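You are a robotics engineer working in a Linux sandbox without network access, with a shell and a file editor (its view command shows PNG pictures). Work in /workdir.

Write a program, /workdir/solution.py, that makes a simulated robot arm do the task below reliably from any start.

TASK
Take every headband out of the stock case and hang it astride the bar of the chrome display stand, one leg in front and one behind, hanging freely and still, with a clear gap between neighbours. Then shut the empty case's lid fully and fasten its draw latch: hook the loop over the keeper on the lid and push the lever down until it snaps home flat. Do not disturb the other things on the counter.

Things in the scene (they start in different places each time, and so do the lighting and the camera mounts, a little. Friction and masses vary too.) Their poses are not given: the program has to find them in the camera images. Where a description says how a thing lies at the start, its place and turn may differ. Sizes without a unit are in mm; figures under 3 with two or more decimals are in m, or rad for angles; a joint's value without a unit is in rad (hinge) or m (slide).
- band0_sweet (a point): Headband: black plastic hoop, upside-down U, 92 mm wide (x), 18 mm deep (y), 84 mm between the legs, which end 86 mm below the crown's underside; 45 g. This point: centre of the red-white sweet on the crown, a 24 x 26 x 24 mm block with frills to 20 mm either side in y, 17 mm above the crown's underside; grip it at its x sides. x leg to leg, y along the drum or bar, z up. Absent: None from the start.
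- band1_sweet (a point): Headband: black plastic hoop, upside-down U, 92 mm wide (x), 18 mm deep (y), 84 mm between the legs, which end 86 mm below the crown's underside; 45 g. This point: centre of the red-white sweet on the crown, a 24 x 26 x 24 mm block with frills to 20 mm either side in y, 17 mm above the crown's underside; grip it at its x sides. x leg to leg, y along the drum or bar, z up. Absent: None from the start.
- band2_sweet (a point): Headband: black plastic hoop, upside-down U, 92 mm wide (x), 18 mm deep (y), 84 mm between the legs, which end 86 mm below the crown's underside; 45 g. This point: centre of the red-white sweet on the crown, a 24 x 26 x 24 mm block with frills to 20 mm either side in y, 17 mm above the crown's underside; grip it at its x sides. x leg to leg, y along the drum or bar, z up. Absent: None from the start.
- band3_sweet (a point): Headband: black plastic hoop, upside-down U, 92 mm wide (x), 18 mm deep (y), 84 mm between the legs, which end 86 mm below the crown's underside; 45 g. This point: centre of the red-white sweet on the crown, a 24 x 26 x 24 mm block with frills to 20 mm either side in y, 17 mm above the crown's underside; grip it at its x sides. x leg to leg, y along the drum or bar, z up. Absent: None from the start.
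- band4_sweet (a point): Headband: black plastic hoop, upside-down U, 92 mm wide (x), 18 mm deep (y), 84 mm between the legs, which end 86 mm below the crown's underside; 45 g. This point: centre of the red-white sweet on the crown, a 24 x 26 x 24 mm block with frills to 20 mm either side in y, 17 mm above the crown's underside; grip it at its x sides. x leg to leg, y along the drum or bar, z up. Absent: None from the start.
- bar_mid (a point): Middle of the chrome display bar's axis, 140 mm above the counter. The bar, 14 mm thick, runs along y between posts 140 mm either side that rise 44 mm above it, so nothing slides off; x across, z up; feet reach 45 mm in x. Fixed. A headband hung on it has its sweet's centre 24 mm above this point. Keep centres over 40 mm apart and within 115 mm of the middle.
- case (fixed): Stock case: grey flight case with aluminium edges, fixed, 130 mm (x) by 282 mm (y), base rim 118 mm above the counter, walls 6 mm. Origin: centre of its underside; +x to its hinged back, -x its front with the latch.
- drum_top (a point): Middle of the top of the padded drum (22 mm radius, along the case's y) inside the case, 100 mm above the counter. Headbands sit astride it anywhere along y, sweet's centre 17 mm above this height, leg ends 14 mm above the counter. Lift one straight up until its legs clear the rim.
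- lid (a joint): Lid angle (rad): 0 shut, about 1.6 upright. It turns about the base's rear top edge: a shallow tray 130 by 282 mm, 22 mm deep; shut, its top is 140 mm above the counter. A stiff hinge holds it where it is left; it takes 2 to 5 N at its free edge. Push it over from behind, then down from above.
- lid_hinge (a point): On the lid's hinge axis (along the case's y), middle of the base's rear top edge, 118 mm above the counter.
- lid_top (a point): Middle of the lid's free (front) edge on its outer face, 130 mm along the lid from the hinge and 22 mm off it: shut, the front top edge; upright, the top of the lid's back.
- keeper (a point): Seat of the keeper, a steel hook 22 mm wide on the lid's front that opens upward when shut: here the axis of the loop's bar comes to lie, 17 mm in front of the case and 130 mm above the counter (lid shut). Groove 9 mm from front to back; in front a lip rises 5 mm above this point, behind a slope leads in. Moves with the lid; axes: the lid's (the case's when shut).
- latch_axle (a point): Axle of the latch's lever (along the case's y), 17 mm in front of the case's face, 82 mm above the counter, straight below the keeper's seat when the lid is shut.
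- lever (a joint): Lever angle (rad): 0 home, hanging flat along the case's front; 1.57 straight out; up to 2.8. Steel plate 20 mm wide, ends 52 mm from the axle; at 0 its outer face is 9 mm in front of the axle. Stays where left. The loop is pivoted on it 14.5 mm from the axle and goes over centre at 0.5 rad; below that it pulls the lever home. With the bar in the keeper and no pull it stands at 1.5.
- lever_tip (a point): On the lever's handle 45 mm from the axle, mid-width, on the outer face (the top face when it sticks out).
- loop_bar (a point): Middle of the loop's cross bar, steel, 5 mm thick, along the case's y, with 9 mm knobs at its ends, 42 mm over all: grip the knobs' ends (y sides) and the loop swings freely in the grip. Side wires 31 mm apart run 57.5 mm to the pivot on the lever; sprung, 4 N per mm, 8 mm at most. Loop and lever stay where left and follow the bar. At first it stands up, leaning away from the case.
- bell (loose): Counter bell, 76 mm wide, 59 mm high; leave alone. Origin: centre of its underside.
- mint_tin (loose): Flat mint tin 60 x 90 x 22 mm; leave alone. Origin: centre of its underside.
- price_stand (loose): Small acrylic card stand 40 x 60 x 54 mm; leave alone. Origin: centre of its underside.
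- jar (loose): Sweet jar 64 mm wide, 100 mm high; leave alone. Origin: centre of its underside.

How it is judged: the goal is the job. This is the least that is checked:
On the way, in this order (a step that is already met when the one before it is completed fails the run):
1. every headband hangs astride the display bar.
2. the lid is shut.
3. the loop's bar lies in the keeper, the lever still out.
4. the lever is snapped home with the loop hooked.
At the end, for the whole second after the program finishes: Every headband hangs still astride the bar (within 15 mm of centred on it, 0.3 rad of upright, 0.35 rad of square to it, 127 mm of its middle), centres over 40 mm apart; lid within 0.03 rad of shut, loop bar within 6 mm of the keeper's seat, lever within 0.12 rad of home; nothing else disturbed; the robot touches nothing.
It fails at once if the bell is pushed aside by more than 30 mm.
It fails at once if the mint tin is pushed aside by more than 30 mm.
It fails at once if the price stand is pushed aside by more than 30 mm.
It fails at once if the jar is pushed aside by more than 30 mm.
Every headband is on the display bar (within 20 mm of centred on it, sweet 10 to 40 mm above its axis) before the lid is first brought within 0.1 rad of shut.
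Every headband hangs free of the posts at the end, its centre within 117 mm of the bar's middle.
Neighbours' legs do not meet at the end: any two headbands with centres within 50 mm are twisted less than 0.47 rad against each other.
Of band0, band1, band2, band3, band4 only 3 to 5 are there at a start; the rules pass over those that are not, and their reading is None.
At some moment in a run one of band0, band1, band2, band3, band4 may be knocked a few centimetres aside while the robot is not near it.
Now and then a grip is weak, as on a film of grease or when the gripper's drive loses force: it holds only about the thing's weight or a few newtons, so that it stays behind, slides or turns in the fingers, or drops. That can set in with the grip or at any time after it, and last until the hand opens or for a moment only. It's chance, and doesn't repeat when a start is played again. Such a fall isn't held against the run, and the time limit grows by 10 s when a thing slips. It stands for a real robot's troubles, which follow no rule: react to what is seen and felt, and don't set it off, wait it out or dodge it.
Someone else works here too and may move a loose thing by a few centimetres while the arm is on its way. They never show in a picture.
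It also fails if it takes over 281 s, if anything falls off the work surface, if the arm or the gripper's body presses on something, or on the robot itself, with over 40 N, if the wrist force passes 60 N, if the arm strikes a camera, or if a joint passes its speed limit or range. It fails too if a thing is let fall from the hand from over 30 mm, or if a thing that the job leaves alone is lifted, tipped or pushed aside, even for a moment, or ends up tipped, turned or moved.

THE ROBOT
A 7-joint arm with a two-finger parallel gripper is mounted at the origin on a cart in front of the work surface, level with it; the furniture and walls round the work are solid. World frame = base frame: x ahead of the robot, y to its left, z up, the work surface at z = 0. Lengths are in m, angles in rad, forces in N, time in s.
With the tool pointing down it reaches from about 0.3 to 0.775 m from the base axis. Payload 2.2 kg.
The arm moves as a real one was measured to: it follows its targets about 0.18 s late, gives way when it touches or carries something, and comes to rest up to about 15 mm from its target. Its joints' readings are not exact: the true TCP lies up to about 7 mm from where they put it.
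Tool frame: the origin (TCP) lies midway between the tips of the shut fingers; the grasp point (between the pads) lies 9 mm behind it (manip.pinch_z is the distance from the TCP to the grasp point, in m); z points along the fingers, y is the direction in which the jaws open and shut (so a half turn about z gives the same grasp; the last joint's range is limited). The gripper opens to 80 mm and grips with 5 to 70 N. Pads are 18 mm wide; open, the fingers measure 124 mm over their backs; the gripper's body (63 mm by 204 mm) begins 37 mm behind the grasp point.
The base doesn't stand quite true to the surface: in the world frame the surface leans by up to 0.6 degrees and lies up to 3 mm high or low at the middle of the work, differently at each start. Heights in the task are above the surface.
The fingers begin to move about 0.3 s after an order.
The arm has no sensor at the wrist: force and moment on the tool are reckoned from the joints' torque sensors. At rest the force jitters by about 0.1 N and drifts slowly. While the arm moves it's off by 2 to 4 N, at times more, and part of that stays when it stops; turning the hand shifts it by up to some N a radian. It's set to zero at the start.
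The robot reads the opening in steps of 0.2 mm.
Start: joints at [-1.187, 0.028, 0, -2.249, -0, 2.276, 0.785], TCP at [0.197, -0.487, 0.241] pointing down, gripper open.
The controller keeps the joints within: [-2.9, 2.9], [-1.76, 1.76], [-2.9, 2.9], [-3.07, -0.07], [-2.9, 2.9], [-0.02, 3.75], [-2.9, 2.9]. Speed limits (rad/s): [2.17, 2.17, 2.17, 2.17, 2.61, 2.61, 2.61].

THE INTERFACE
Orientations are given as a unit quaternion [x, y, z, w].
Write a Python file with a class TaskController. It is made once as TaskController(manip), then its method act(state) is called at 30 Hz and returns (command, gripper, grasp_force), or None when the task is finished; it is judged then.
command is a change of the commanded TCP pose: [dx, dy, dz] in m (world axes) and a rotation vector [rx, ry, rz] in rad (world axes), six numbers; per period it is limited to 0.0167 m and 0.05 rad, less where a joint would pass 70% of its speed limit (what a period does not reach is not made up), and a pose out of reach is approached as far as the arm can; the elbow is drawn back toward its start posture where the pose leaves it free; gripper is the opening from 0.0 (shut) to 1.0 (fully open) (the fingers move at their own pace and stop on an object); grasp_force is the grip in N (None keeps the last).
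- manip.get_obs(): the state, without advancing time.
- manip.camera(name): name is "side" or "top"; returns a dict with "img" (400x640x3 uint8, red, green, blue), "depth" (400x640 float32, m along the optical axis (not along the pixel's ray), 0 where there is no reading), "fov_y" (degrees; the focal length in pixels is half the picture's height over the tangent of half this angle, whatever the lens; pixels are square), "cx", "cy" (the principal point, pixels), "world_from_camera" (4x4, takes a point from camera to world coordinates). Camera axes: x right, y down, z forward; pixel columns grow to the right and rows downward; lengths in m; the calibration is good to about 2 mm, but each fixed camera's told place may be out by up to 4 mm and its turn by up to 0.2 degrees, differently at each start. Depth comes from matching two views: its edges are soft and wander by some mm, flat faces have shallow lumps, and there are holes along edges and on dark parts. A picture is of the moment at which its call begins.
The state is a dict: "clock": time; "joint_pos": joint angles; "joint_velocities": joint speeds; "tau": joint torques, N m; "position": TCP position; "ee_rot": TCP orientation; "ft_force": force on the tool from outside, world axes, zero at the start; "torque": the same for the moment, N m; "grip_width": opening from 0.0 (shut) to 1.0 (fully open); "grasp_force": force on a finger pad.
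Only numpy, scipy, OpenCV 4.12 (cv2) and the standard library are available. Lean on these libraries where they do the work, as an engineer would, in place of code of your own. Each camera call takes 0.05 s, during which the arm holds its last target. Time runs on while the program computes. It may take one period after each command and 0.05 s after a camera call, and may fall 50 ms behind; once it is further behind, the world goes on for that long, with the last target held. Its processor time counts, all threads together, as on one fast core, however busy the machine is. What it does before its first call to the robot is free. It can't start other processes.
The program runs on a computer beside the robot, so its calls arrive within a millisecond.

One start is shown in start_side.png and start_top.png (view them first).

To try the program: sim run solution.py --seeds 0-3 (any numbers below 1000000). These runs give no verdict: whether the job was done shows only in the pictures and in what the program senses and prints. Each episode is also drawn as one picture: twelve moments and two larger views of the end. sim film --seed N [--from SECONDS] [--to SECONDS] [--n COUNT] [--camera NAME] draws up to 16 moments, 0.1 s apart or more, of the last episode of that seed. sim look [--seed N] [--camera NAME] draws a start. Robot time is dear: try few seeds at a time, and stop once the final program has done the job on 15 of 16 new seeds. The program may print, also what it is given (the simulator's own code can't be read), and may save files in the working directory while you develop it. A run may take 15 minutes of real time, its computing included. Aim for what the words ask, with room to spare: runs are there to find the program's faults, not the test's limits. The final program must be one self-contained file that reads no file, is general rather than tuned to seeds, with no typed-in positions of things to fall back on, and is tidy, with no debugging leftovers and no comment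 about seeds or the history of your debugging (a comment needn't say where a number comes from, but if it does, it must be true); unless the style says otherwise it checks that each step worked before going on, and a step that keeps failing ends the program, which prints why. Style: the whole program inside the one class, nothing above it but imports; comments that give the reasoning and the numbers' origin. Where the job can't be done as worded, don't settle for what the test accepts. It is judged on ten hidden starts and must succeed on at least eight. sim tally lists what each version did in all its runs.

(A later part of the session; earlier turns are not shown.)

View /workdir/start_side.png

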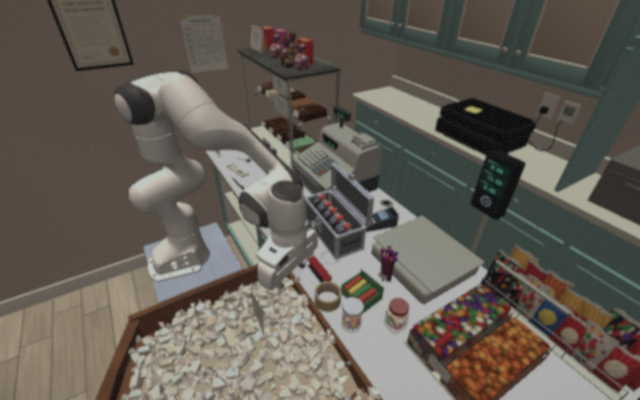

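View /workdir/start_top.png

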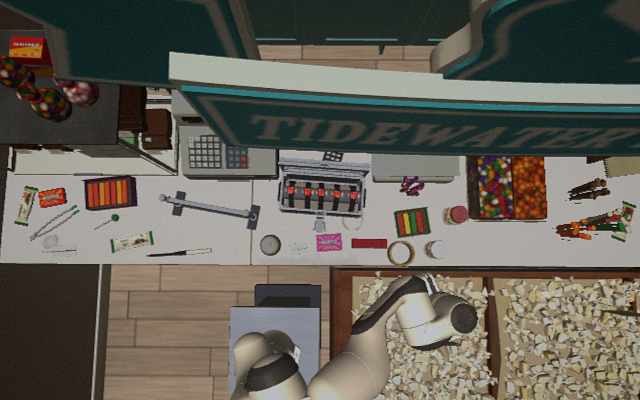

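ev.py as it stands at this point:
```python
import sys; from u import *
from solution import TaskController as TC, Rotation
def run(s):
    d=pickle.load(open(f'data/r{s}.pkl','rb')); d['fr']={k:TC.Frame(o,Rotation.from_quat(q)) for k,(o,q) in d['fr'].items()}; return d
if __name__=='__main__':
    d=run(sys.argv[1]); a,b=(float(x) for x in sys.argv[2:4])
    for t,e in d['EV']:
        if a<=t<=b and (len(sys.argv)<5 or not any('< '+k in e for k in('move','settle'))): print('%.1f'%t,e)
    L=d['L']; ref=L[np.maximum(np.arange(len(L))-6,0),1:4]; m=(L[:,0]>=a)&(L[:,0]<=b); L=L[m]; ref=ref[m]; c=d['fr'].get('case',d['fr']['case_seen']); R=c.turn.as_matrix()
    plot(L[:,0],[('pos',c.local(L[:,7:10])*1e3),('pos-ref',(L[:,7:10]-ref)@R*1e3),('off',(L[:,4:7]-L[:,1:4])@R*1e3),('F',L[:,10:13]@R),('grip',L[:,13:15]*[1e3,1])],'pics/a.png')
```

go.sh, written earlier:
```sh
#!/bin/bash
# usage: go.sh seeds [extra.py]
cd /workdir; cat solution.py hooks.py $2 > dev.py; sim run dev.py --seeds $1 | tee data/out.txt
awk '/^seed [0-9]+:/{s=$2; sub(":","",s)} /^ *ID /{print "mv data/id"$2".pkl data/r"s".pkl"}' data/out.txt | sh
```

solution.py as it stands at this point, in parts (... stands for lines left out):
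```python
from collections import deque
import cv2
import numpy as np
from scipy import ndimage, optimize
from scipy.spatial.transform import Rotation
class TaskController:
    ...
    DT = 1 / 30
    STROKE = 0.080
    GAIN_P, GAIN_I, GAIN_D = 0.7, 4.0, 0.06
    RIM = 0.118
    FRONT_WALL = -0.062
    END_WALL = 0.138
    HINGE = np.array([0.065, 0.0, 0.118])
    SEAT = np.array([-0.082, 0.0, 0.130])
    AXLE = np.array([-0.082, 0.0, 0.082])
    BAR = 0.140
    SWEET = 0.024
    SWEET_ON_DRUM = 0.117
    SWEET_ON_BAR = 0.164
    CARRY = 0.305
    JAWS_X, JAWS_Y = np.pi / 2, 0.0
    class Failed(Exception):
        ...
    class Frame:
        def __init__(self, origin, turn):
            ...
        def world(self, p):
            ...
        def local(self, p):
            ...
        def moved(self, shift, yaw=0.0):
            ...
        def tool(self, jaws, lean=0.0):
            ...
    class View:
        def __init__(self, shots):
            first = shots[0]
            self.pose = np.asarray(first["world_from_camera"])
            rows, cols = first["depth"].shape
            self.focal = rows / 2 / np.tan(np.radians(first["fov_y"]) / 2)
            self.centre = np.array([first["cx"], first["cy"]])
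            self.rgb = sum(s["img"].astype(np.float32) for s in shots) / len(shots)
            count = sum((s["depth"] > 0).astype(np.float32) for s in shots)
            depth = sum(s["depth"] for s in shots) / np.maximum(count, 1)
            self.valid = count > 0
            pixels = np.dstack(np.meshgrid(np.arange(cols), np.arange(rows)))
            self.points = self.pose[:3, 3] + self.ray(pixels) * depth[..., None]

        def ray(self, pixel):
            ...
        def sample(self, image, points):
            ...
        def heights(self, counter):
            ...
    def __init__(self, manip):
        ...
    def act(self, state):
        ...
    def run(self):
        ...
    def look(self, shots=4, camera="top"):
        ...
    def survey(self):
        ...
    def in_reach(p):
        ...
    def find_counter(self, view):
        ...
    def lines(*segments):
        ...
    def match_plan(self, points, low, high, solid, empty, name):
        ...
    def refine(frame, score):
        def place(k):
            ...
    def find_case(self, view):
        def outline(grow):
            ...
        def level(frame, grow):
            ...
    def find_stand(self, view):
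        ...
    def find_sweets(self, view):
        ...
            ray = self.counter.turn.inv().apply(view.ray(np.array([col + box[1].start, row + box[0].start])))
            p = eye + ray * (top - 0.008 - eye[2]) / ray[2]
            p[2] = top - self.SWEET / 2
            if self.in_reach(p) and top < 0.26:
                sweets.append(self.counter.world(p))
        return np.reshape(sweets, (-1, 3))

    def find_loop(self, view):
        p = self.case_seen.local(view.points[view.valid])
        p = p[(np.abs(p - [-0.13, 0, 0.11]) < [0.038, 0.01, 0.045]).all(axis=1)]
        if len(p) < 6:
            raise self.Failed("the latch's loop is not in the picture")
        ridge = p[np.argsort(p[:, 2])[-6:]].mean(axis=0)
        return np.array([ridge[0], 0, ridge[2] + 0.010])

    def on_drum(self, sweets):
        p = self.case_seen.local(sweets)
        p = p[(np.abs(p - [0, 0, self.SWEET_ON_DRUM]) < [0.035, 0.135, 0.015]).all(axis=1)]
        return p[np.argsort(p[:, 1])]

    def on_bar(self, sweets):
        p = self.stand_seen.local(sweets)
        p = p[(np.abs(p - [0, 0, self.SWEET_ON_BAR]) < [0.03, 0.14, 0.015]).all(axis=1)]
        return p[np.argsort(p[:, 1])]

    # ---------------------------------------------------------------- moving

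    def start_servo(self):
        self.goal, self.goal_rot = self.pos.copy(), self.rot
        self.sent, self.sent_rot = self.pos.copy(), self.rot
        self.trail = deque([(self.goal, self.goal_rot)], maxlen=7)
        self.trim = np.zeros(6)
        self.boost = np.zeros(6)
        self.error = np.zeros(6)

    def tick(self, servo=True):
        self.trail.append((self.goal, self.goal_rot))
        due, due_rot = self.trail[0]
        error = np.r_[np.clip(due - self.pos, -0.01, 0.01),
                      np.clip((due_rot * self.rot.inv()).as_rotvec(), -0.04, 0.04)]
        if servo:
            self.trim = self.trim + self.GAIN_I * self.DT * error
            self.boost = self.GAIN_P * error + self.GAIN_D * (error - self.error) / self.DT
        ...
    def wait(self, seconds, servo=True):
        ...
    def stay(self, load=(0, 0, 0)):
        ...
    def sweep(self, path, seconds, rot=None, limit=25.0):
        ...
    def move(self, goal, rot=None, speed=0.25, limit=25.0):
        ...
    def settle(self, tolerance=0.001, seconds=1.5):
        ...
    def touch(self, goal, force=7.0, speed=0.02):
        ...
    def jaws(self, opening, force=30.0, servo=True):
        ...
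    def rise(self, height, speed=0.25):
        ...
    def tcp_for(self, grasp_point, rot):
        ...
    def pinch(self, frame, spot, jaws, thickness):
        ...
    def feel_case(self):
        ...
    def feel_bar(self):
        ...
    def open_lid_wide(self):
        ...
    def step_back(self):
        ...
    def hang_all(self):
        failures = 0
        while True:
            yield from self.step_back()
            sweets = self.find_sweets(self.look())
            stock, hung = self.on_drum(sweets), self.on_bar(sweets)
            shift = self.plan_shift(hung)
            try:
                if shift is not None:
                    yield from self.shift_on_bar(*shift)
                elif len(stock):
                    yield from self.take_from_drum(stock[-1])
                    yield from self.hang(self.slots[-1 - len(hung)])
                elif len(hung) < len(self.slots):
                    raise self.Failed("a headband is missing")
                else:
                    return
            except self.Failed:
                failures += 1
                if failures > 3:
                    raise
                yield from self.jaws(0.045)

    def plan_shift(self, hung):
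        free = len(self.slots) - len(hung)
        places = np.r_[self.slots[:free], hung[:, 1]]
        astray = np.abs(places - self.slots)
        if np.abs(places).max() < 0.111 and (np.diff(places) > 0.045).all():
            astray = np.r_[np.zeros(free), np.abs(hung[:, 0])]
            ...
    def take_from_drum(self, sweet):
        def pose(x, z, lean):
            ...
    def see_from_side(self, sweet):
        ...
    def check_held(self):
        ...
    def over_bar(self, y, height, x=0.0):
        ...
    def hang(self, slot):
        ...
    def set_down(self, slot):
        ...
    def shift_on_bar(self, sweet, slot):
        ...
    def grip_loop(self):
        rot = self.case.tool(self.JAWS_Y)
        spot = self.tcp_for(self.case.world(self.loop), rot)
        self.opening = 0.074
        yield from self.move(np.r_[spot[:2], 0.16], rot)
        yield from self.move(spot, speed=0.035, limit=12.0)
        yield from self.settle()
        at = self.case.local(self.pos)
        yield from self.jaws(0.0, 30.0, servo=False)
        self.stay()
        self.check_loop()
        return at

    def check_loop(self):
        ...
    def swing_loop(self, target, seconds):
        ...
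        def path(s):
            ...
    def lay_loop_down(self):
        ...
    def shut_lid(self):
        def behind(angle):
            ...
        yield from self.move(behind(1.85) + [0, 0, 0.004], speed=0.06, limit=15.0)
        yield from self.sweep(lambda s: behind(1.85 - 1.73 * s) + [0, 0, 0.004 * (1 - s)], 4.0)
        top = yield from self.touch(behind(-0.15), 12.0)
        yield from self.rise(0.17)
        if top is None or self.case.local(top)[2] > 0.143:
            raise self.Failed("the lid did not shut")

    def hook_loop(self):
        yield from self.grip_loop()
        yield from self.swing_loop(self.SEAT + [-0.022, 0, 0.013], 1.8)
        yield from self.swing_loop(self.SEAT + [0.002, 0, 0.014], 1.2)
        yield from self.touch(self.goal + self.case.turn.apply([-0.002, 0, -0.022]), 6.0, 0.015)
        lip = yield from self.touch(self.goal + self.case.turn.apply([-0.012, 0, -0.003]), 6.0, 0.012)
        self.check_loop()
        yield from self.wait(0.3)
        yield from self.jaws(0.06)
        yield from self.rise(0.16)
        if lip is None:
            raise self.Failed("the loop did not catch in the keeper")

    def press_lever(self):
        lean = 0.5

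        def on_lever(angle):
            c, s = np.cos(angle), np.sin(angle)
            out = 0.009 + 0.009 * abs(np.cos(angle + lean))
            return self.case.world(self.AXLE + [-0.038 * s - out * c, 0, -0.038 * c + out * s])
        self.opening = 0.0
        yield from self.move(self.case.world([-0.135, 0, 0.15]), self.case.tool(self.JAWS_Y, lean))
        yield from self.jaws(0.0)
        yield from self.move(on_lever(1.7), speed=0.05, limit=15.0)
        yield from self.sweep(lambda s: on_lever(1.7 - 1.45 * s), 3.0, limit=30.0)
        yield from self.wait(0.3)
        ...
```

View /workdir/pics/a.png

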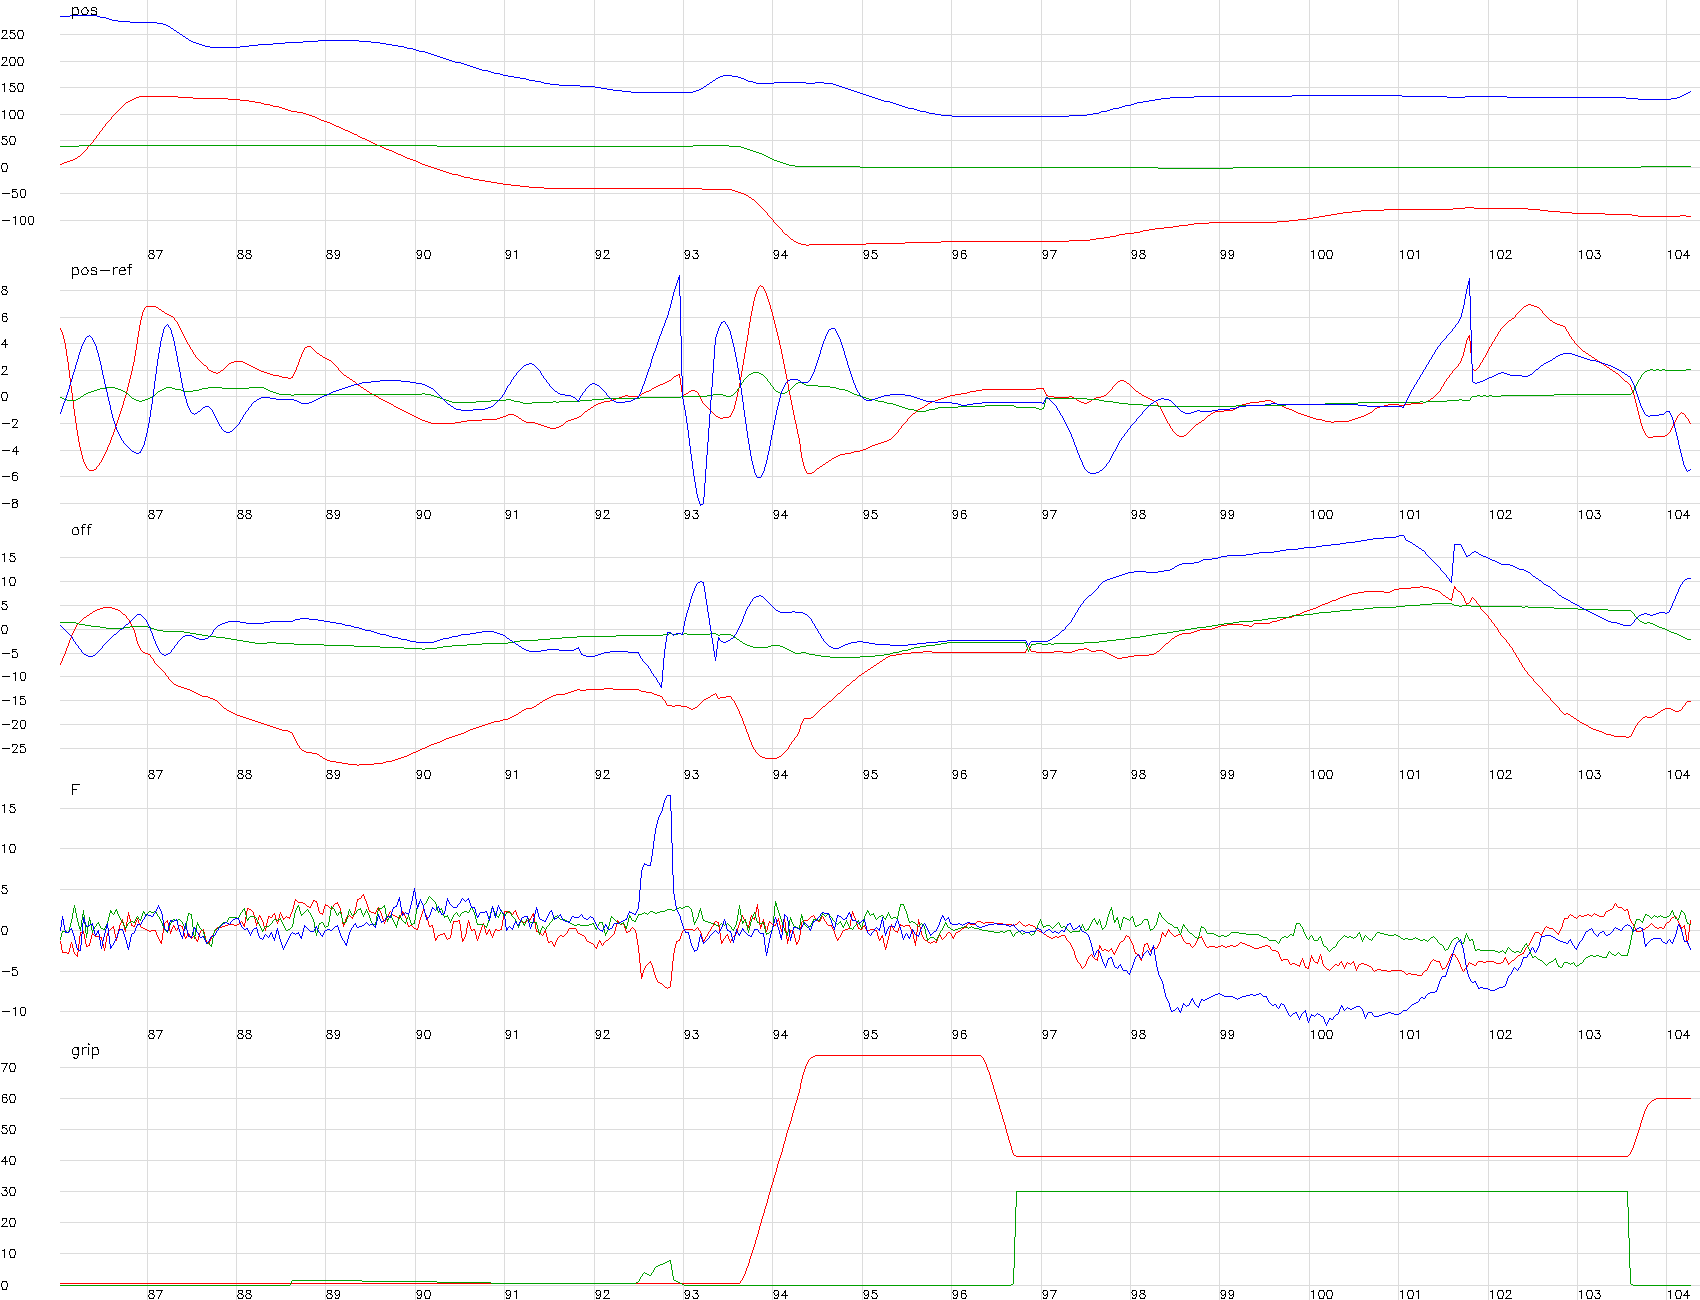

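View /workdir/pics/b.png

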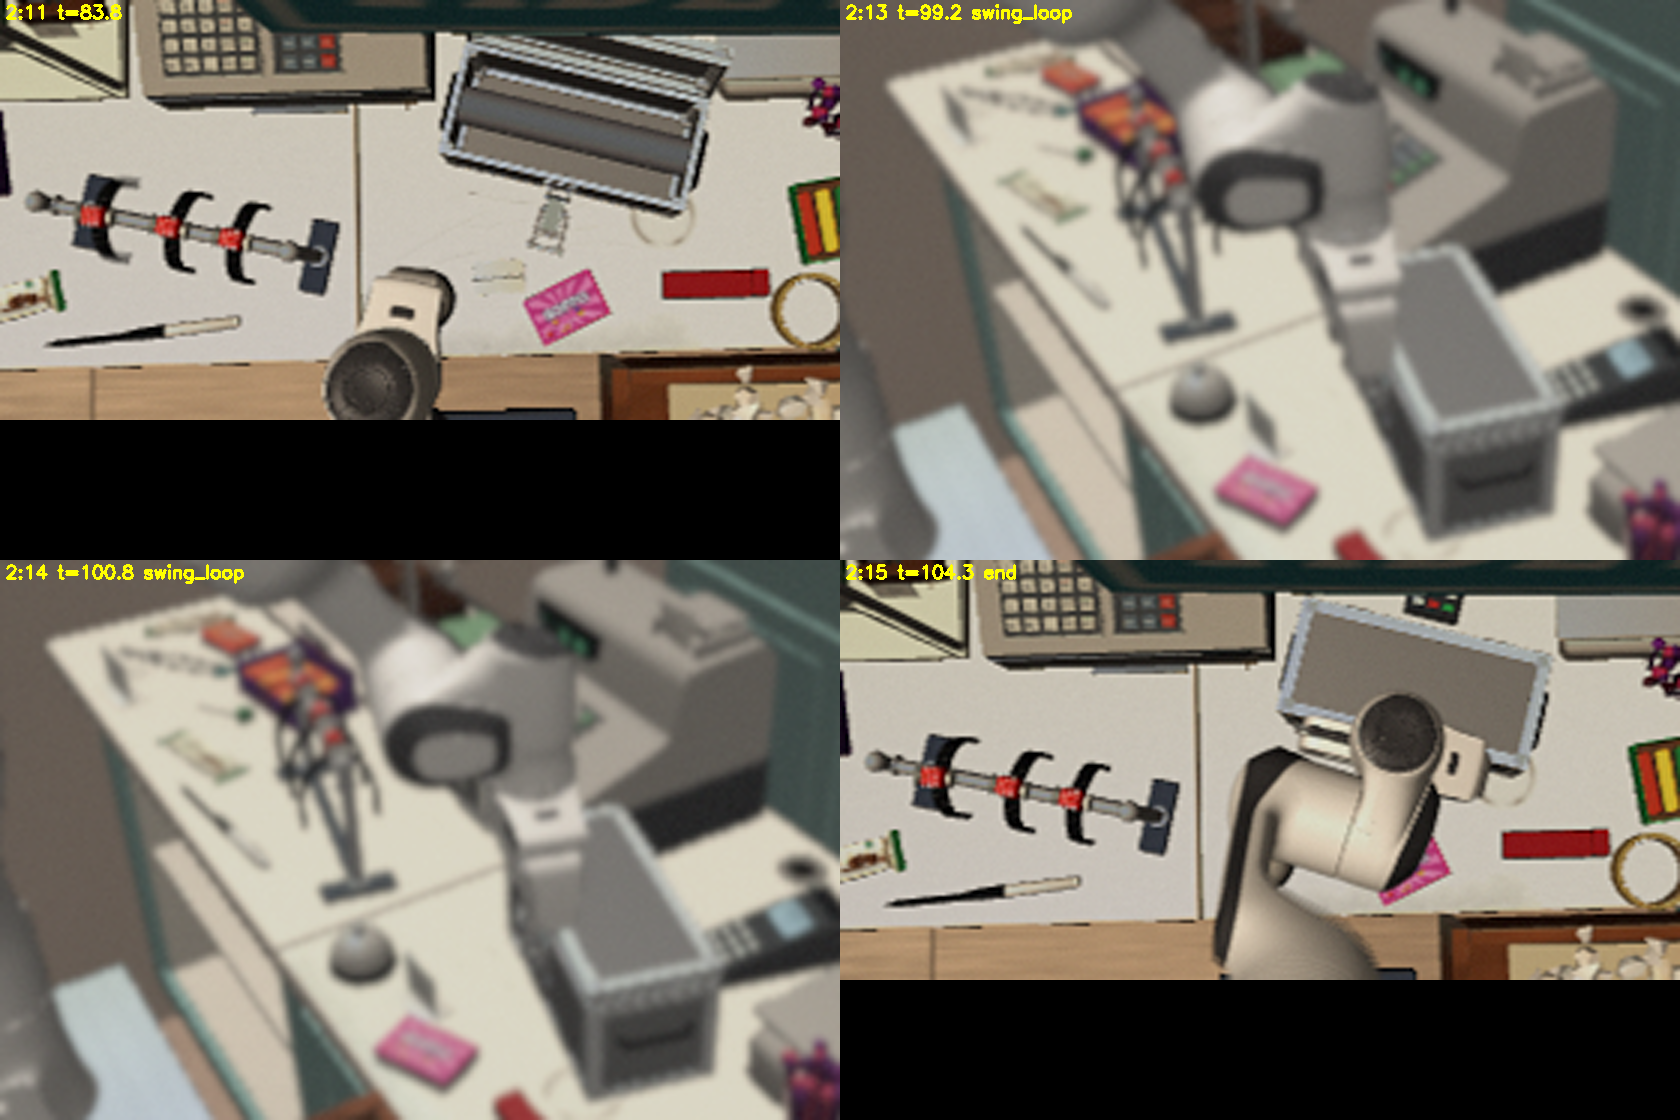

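```bash
cd /workdir; python3 - <<'E'
from ev import *
d=run(2); o=[up(d['PICS'][k][3]['img'][185:245,135:250,::-1],7,cv2.INTER_CUBIC) for k in(5,8,11,15)]
p=[up(d['PICS'][k][3]['img'][145:205,235:292,::-1],7,cv2.INTER_CUBIC) for k in(12,13,14,16)]
p=cv2.resize(np.hstack(p),(1610,420))
cv2.imwrite('pics/b.png',np.vstack([np.hstack(o[:2]),np.hstack(o[2:]),p]))
E
sim film --seed 2 --from 100 --to 101.1 --n 12; sim film --seed 2 --camera xx
```

View /workdir/pics/b.png

View /workdir/pics/film_11_2.png

```text
picture: /workdir/pics/part_0_2.png
refused: cameras: side, top
```

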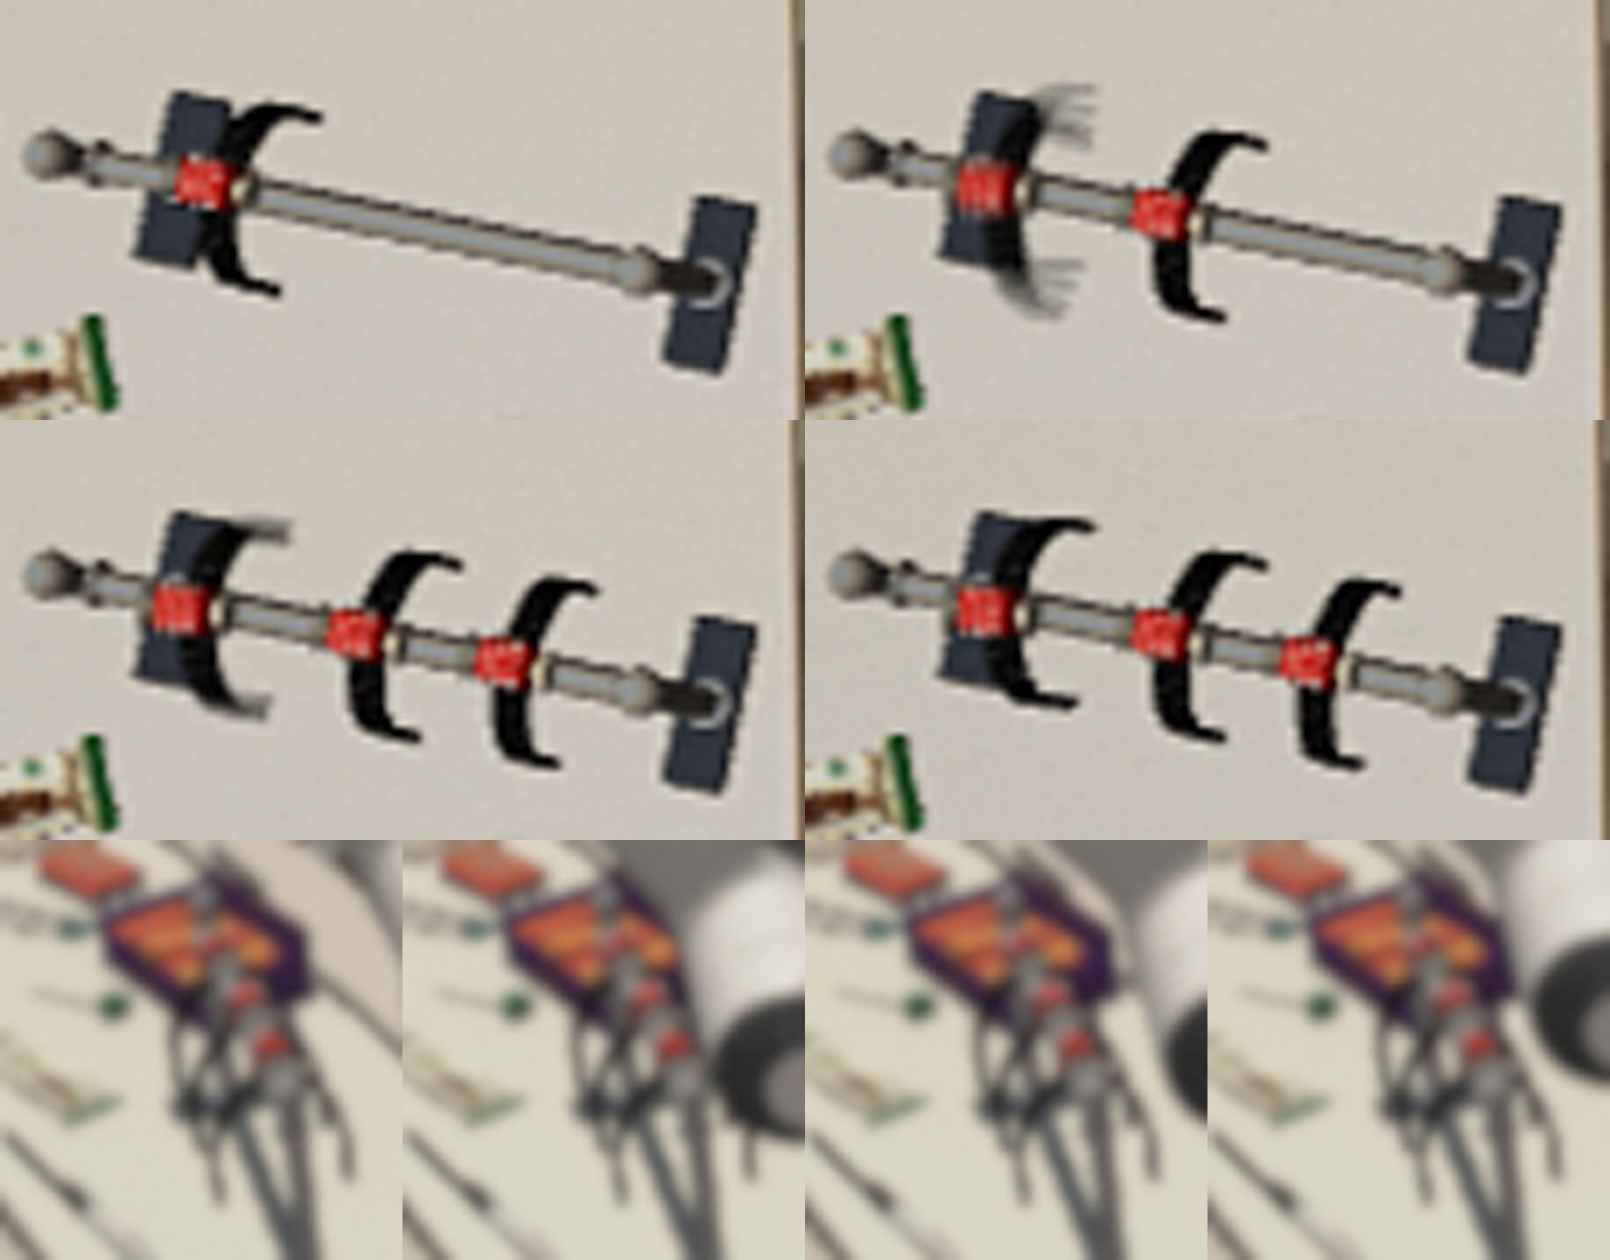

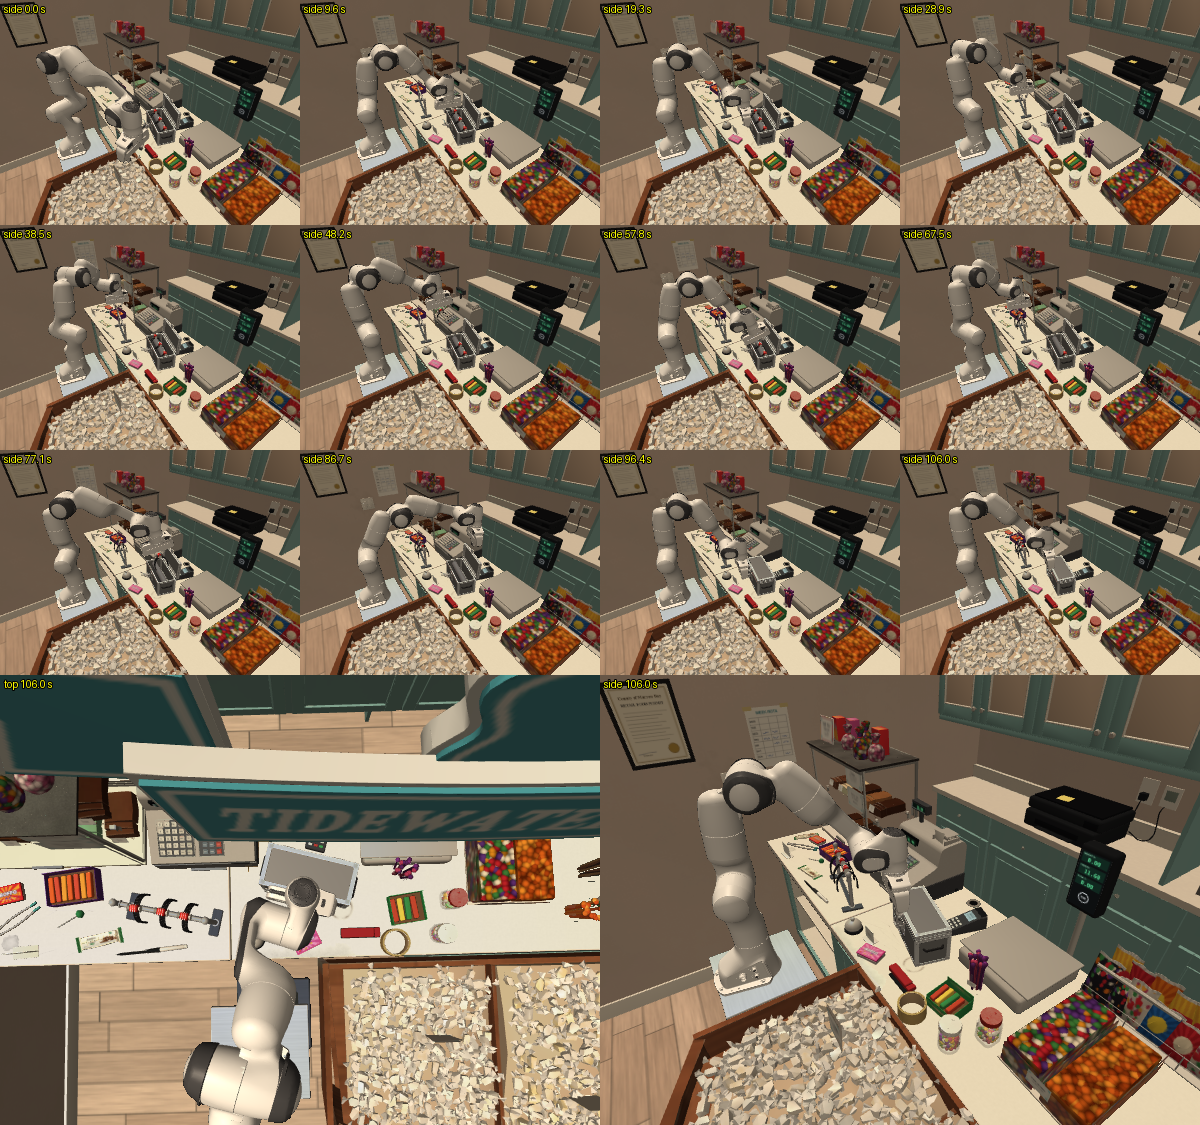

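```bash
cd /workdir; cat > lv.py <<'E'
from ev import *
B=[]
for a in sys.argv[1:]:
  s,ks=a.split(':'); d=run(s); c=d['fr']['case_seen']
  for k in ks.split(','):
    v=TC.View([d['PICS'][int(k)][3]])
    Y,X=np.meshgrid(np.arange(.035,-.035,-.00025),np.arange(-.17,-.05,.00025),indexing='ij'); W=c.world(np.dstack([X,Y,X*0+.12]))
    H=v.sample(v.heights(d['fr']['counter']),W)
    im=np.dstack([v.sample(v.rgb[...,k],W) for k in(2,1,0)]).astype(np.uint8); h=col(H,.0,.14)
    for g in range(0,480,40): im[:10,g]=0; h[:10,g]=255
    pr=lambda m:np.c_[X[0],H[m].mean(0)]; y=abs(Y[:,0])
    sc=cv2.resize(scatter([(pr(y<.006),(0,0,255)),(pr((y>.015)&(y<.022)),(255,0,0))],(-.17,-.05),(.0,.15),.00025),im.shape[1::-1],interpolation=cv2.INTER_AREA)
    B.append(np.hstack([im,h,sc]))
cv2.imwrite('pics/b.png',np.vstack(B))
E
python3 lv.py 2:0,2,5,11 1:24
```

View /workdir/pics/b.png

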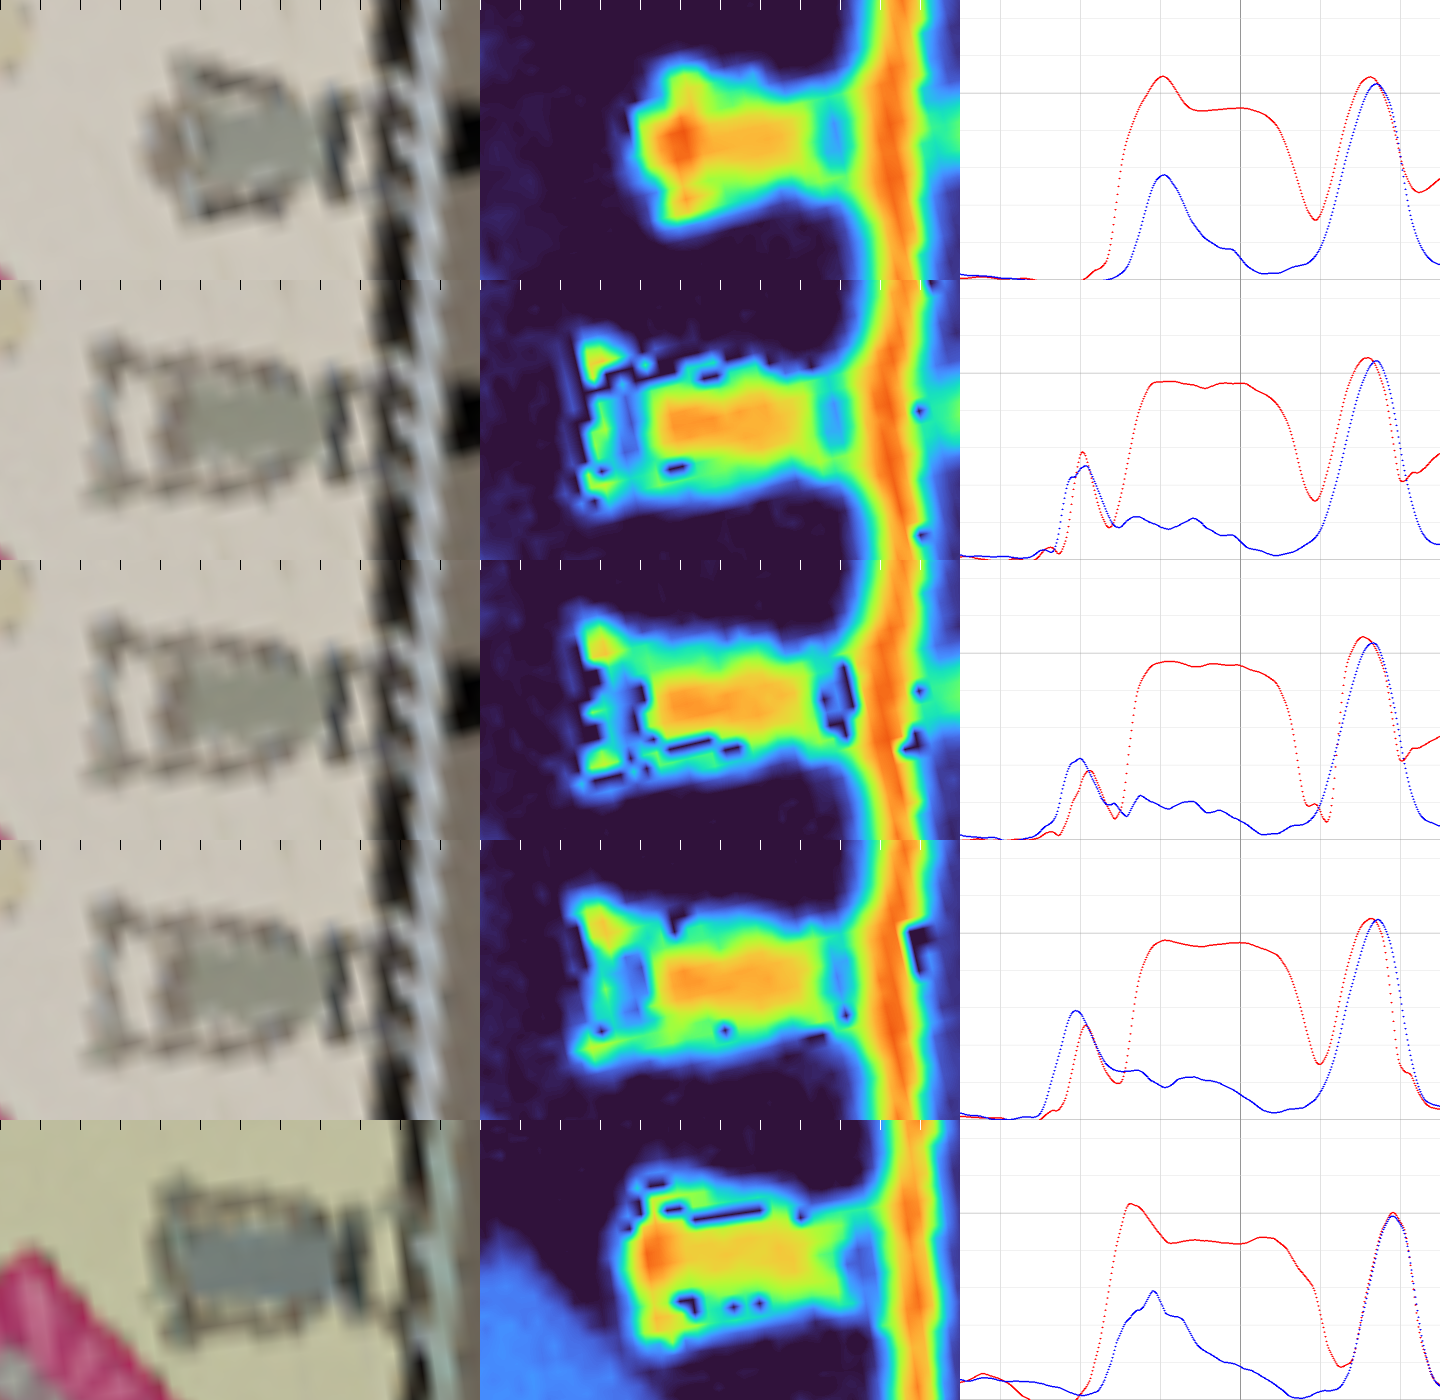

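```bash
cd /workdir; cat > ed.py <<'E'
import re
class Ed:
    def __enter__(s): s.s=open('solution.py').read(); return s
    def __exit__(s,t,*a):
        if t is None: open('solution.py','w').write(s.s)
    def r(s,a,b):
        assert a in s.s,a; s.s=s.s.replace(a,b)
    def f(s,name,body):
        a=s.s.index('    def %s('%name); m=re.search(r'\n\n    (def |@|# ---|class )',s.s[a:])
        s.s=s.s[:a]+body.strip('\n')+(s.s[a+m.start():] if m else '\n')
E
python3 - <<'E'
from ed import Ed
with Ed() as e:
    e.f('find_loop','''
    def find_loop(self, view):
        heights = view.heights(self.counter)

        def profile(xs, ys, z):
            grid = np.stack(np.meshgrid(xs, ys, [z], indexing="ij"), axis=-1)
            return view.sample(heights, self.case_seen.world(grid)).mean(axis=(1, 2))
        xs, knob = np.arange(-0.152, -0.078, 0.001), np.linspace(0.015, 0.022, 5)
        both = np.sqrt(np.abs(profile(xs, knob, 0.12) * profile(xs, -knob, 0.12)))
        x = xs[np.argmax(ndimage.gaussian_filter1d(both, 2))]
        plate = profile([-0.108], [-0.004, 0, 0.004], 0.1)[0]
        crank = np.pi / 2 + np.clip(np.arctan2(plate - 0.089, 0.026), -1.0, 1.2) - 0.5
        pivot = self.AXLE - 0.0145 * np.array([np.sin(crank), 0, np.cos(crank)])
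        return np.array([x, 0, pivot[2] + np.sqrt(max(0.0575 ** 2 - (x - pivot[0]) ** 2, 0.02 ** 2))])

    def see_twist(self, view, sweet):
        ys = np.linspace(-0.022, 0.022, 45)
        middles = []
        for side in (-1, 1):
            grid = np.stack(np.meshgrid(side * np.linspace(0.022, 0.034, 5), ys, [-0.024]), axis=-1)
            grey = view.sample(view.rgb[..., 2], self.stand_seen.world([*sweet[:2], self.SWEET_ON_BAR] + grid))
            black = np.clip(np.percentile(grey, 10) + 25 - grey, 1e-6, 20).sum(axis=(1, 2))
            middles.append(np.average(ys, weights=black))
        return np.arctan2(middles[1] - middles[0], 0.056)

    def see_swing(self, view, sweet):
        grid = np.stack(np.meshgrid(np.arange(-0.07, 0.07, 0.001), [-0.004, 0, 0.004], [-0.095, -0.085]), axis=-1)
        spots = self.stand_seen.world(sweet + grid)
        rows = np.array([view.sample(img[..., 1], spots).mean(axis=(0, 2)) for img in view.images])
        return 0.001 * np.maximum(np.ptp(rows, axis=0) - 10, 0).sum() / np.ptp(rows) / 4
''')
    e.r("            self.rgb = sum","            self.images = [s[\"img\"] for s in shots]\n            self.rgb = sum")
    e.r("order=1)","order=1, output=float)")
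    e.f('touch','''
    def touch(self, goal, force=7.0, speed=0.02, rest=None):
        start = self.goal
        rest = self.force if rest is None else rest
        length = np.linalg.norm(goal - start)
        ahead = (goal - start) / length
        for s in np.arange(0, length + 0.02, speed * self.DT):
            self.goal = start + ahead * s
            yield from self.tick()
            if (rest - self.force) @ ahead > force:
                self.stay(self.force - rest)
                return self.pos.copy()
            if (self.pos - start) @ ahead > length:
                break
        return None
''')
    e.r('''            sweets = self.find_sweets(self.look())
''','''            view = self.look(6)
            sweets = self.find_sweets(view)
''')
    e.r("self.plan_shift(hung)","self.plan_shift(view, hung)")
    e.f('plan_shift','''
    def plan_shift(self, view, hung):
        free = len(self.slots) - len(hung)
        slots, places = self.slots[free:], np.r_[self.slots[:free], hung[:, 1]]
        if np.abs(places).max() > 0.111 or (np.diff(places) < 0.045).any():
            faults = np.abs(hung[:, 1] - slots) / 0.003
        else:
            faults = np.array([max(abs(s[0]) / 0.007, abs(self.see_twist(view, s)) / 0.17,
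                                   self.see_swing(view, s) / 0.004) for s in hung])
        for i in np.argsort(-faults):
            if faults[i] > 1 and (hung[:i, 1] < slots[i] - 0.04).all() and (hung[i + 1:, 1] > slots[i] + 0.04).all():
                return hung[i], slots[i]
        return None
''')
    e.r('''        at = self.case.local(self.pos)
        yield from self.jaws(0.0, 30.0, servo=False)''','''        rest = self.force
        yield from self.jaws(0.0, 22.0, servo=False)''')
    e.r("        return at\n","        return rest\n")
    e.f('hook_loop','''
    def hook_loop(self):
        def feel(x, z, force):
            return self.touch(self.goal + self.case.turn.apply([x, 0, z]), force, 0.012, rest)
        rest = yield from self.grip_loop()
        yield from self.swing_loop(self.SEAT + [-0.022, 0, 0.005], 1.8)
        top = yield from feel(0, 0.025, 8.0)
        self.check_loop()
        if top is None:
            raise self.Failed("did not feel the lever reach its stop")
        height = self.case.local(top)[2] + self.manip.pinch_z - 0.004
        yield from self.swing_loop([self.SEAT[0] + 0.003, 0, height], 1.4)
        seat = yield from feel(0, -0.024, 8.0)
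        lip = yield from feel(-0.012, -0.003, 9.0)
        self.check_loop()
        yield from self.wait(0.3)
        yield from self.jaws(0.06)
        yield from self.rise(0.16)
        if seat is None or lip is None or not 0.014 < top[2] - lip[2] < 0.027:
            raise self.Failed("the loop did not catch in the keeper")
''')
E
./go.sh 2-5; for s in 2 3 4 5; do echo == $s; python3 ev.py $s 0 300 q | grep -E "see_|plan_shift \(|find_loop" | awk '{printf "%s %s %.5s %s %s| ", $1,substr($3,5,5),$4,$5,$7}'; echo; python3 ev.py $s 0 300 | sed -n '/> hook_loop/,/< press_lever/p' | grep -E "touch|swing|grip"; done
```

```text
seed 2: ran (129.45 s, 0.88 s of it while the program computed)
  peaks (forces smoothed over 0.04 s; joint_speed as a share of its limit): {'wrist_N': 19.85, 'joint_speed': 0.71}; upsets: ['band4 knocked at 55.0 s']
  printed:
    ID 355499
    bar [[2.0, -71.0, 161.0], [2.0, -1.0, 161.0], [-0.0, 68.0, 161.0]]
seed 3: ran (49.28 s, 0.74 s of it while the program computed)
  peaks (forces smoothed over 0.04 s; joint_speed as a share of its limit): {'wrist_N': 53.49, 'joint_speed': 0.59}; upsets: ['band3 knocked at 34.5 s']
  printed:
    ID 635518
    !! 46.2 take_from_drum the hand ran into something @case [-27.2 119.9 127.9] w4.4 F[ 5.5 -5.4 28.4]
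    !! 47.6 step_back the hand ran into something @case [-43.2 122.6 124.2] w45.1 F[ 0.3 -3.9  4.7]
    Stopped at 48 s: the hand ran into something
    bar []
seed 4: ran (135.17 s, 0.9 s of it while the program computed)
  peaks (forces smoothed over 0.04 s; joint_speed as a share of its limit): {'wrist_N': 24.85, 'joint_speed': 0.7}
  printed:
    ID 610714
    bar [[4.0, -103.0, 162.0], [3.0, -33.0, 161.0], [2.0, 36.0, 162.0], [-1.0, 103.0, 163.0]]
seed 5: ran (157.83 s, 0.8 s of it while the program computed)
  peaks (forces smoothed over 0.04 s; joint_speed as a share of its limit): {'wrist_N': 20.88, 'joint_speed': 0.7}; upsets: ['band4 knocked at 57.9 s']
  printed:
    ID 993791
    bar [[4.0, -103.0, 161.0], [2.0, -51.0, 163.0], [2.0, 0.0, 162.0], [3.0, 52.0, 161.0], [1.0, 103.0, 160.0]]
seed 2 drawn, picture: /workdir/pics/film_15_2.png
seed 3 drawn, picture: /workdir/pics/film_15_3.png
seed 4 drawn, picture: /workdir/pics/film_15_4.png
seed 5 drawn, picture: /workdir/pics/film_15_5.png
4 run
== 2
0.0 _loop [-0.1 0. | 39.5 from_ sum 809 0.00| 41.1 from_ sum 783 0.05| 54.2 twist -0.01  | 54.2 swing 0.0  | 54.2 from_ sum 1000 0.38| 55.8 from_ sum 1016 0.03| 69.1 twist -0.01  | 69.1 swing 0.0  | 69.1 twist 0.020  | 69.1 swing 0.009  | 69.1 _shif (arra 0.0826, np.float64(0.07))| 78.0 twist -0.01  | 78.0 swing 0.0  | 78.0 twist 0.129  | 78.0 swing 0.000  | 78.0 from_ sum 1170 0.25| 79.8 from_ sum 1155 0.04| 93.1 twist -0.02  | 93.1 swing 0.000  | 93.1 twist -0.01  | 93.1 swing 0.0  | 93.1 twist 0.125  | 93.1 swing 0.0  | 127.5 twist -0.02  | 127.5 swing 0.0  | 127.5 twist -0.01  | 127.5 swing 0.0  | 127.5 twist 0.125  | 127.5 swing 0.0  | 
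102.7   > grip_loop
106.2   < grip_loop [-0.6886  1.1885  0.2022] @case [-140.3   -0.8   96.6] w41.5 F[-0.8  0.9  1.3]
106.2   > swing_loop [-0.104  0.     0.135] 1.8
108.8   < swing_loop  @case [-104.    -1.4  128.3] w41.5 F[-3.6 -0.   1.7]
110.3   < touch [ 0.4671 -0.1516  0.1431] @case [-101.3   -1.3  141.2] w41.5 F[-0.7 -1.5 -8.2]
110.3   > swing_loop [np.float64(-0.079), 0, np.float64(0.14600446342225948)] 1.4
112.5   < swing_loop  @case [-77.8  -1.2 138.7] w41.5 F[-2.3 -0.7  2.1]
114.3   < touch [ 0.4897 -0.1575  0.1231] @case [-77.9  -1.1 121.3] w41.5 F[-7.2  1.8  8.3]
115.5   < touch [ 0.4855 -0.1561  0.123 ] @case [-82.4  -0.9 121.2] w41.5 F[ 7.7 -0.2  5.5]
123.5   < touch [ 0.4719 -0.151   0.0505] @case [-96.7  -0.2  48.6] w0.5 F[-9.4  0.4 10. ]
== 3
0.0 _loop [-0.1 0. | 39.4 from_ sum 1274 0.00| 40.9 from_ sum 1317 0.06| 
== 4
0.0 _loop [-0.1 0. | 38.6 from_ sum 1615 0.00| 40.1 from_ sum 1598 0.03| 54.4 twist 0.020  | 54.4 swing 0.001  | 54.4 from_ sum 1526 0.31| 56.0 from_ sum 1526 0.02| 69.6 twist -0.02  | 69.6 swing 0.0  | 69.6 twist 0.033  | 69.6 swing 0.0  | 69.6 from_ sum 1739 0.19| 71.2 from_ sum 1736 0.02| 84.5 twist -0.03  | 84.5 swing 0.0  | 84.5 twist -0.02  | 84.5 swing 0.0  | 84.5 twist 0.036  | 84.5 swing 0.0  | 84.5 from_ sum 1711 0.34| 86.2 from_ sum 1726 0.03| 99.4 twist -0.02  | 99.4 swing 0.001  | 99.4 twist -0.03  | 99.4 swing 0.0  | 99.4 twist -0.03  | 99.4 swing 0.0  | 99.4 twist 0.035  | 99.4 swing 0.0  | 133.2 twist -0.03  | 133.2 swing 0.0  | 133.2 twist -0.03  | 133.2 swing 0.0  | 133.2 twist -0.03  | 133.2 swing 0.0  | 133.2 twist 0.030  | 133.2 swing 0.0  | 
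108.8   > grip_loop
112.2   < grip_loop [ 6.6588 -0.4863 -0.5698] @case [-141.2   -0.7   96.9] w41.5 F[ 4.7 -1.1 -1. ]
112.2   > swing_loop [-0.104  0.     0.135] 1.8
114.9   < swing_loop  @case [-103.9   -1.4  128.2] w41.5 F[ 2.  -1.  -0.3]
117.0   < touch [ 0.4604 -0.1742  0.1528] @case [-102.4   -1.1  147.1] w41.5 F[ 7.6 -5.1 -8.8]
117.0   > swing_loop [np.float64(-0.079), 0, np.float64(0.15190273051598388)] 1.4
119.0   < swing_loop  @case [-78.3  -1.1 144.4] w41.5 F[ 1.1 -4.2 -0.4]
120.4   < touch [ 0.485  -0.1768  0.1377] @case [-77.5  -1.  132.2] w41.5 F[ 0.4 -3.4  7.8]
121.8   < touch [ 0.4786 -0.1761  0.1339] @case [-84.   -0.9 128.3] w41.5 F[16.6  1.2 -1.2]
129.4   < touch [ 0.462  -0.1733  0.0546] @case [-100.3    0.2   48.9] w0.5 F[-3.3  1.5  5. ]
== 5
0.0 _loop [-0.1 0. | 38.7 from_ sum 1251 0.00| 40.3 from_ sum 1248 0.03| 53.5 twist -0.01  | 53.5 swing 0.0  | 53.5 from_ sum 1558 0.35| 55.0 from_ sum 1561 0.03| 68.1 _shif (arra 0.0861, np.float64(0.102))| 77.6 twist -0.00  | 77.6 swing 0.0  | 77.6 twist 0.011  | 77.6 swing 0.0  | 77.6 from_ sum 1498 0.24| 79.2 from_ sum 1482 0.02| 92.5 twist -0.00  | 92.5 swing 5.007  | 92.5 twist -0.01  | 92.5 swing 0.0  | 92.5 twist 0.010  | 92.5 swing 0.0  | 92.5 from_ sum 1772 0.45| 94.1 from_ sum 1763 0.02| 106.9 twist 0.002  | 106.9 swing 0.0  | 106.9 twist -0.00  | 106.9 swing 0.0  | 106.9 twist -0.00  | 106.9 swing 0.0  | 106.9 twist 0.015  | 106.9 swing 0.0  | 106.9 from_ sum 1706 0.17| 108.7 from_ sum 1712 0.02| 121.5 twist -0.01  | 121.5 swing 5.290  | 121.5 twist 0.003  | 121.5 swing 0.0  | 121.5 twist -0.00  | 121.5 swing 0.0  | 121.5 twist -0.00  | 121.5 swing 0.0  | 121.5 twist 0.014  | 121.5 swing 0.0  | 155.8 twist -0.01  | 155.8 swing 0.0  | 155.8 twist 0.003  | 155.8 swing 0.0  | 155.8 twist -0.00  | 155.8 swing 0.0  | 155.8 twist -0.01  | 155.8 swing 0.0  | 155.8 twist 0.017  | 155.8 swing 0.0  | 
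131.3   > grip_loop
134.8   < grip_loop [-0.5467 -2.1002  1.8888] @case [-140.3   -0.7   96.5] w41.5 F[-0.8 -4.1  2.4]
134.8   > swing_loop [-0.104  0.     0.135] 1.8
137.5   < swing_loop  @case [-103.9   -1.2  128.3] w41.5 F[-2.  -7.   1.6]
138.9   < touch [ 0.453  -0.1441  0.143 ] @case [-101.2   -1.1  141.4] w41.5 F[-0.5 -7.  -6.5]
138.9   > swing_loop [np.float64(-0.079), 0, np.float64(0.1461503968271101)] 1.4
141.2   < swing_loop  @case [-77.8  -1.1 138.6] w41.5 F[-2.3 -5.6  1.8]
142.9   < touch [ 0.4738 -0.1527  0.1229] @case [-78.7  -1.  121.3] w41.5 F[-7.2 -5.5 10.6]
144.2   < touch [ 0.4696 -0.1509  0.1227] @case [-83.2  -1.  121.1] w41.5 F[ 8.7 -4.8  5.7]
151.8   < touch [ 0.4527 -0.1423  0.051 ] @case [-101.8   -0.3   49.3] w0.5 F[-11.3  -4.1  -0.3]
```

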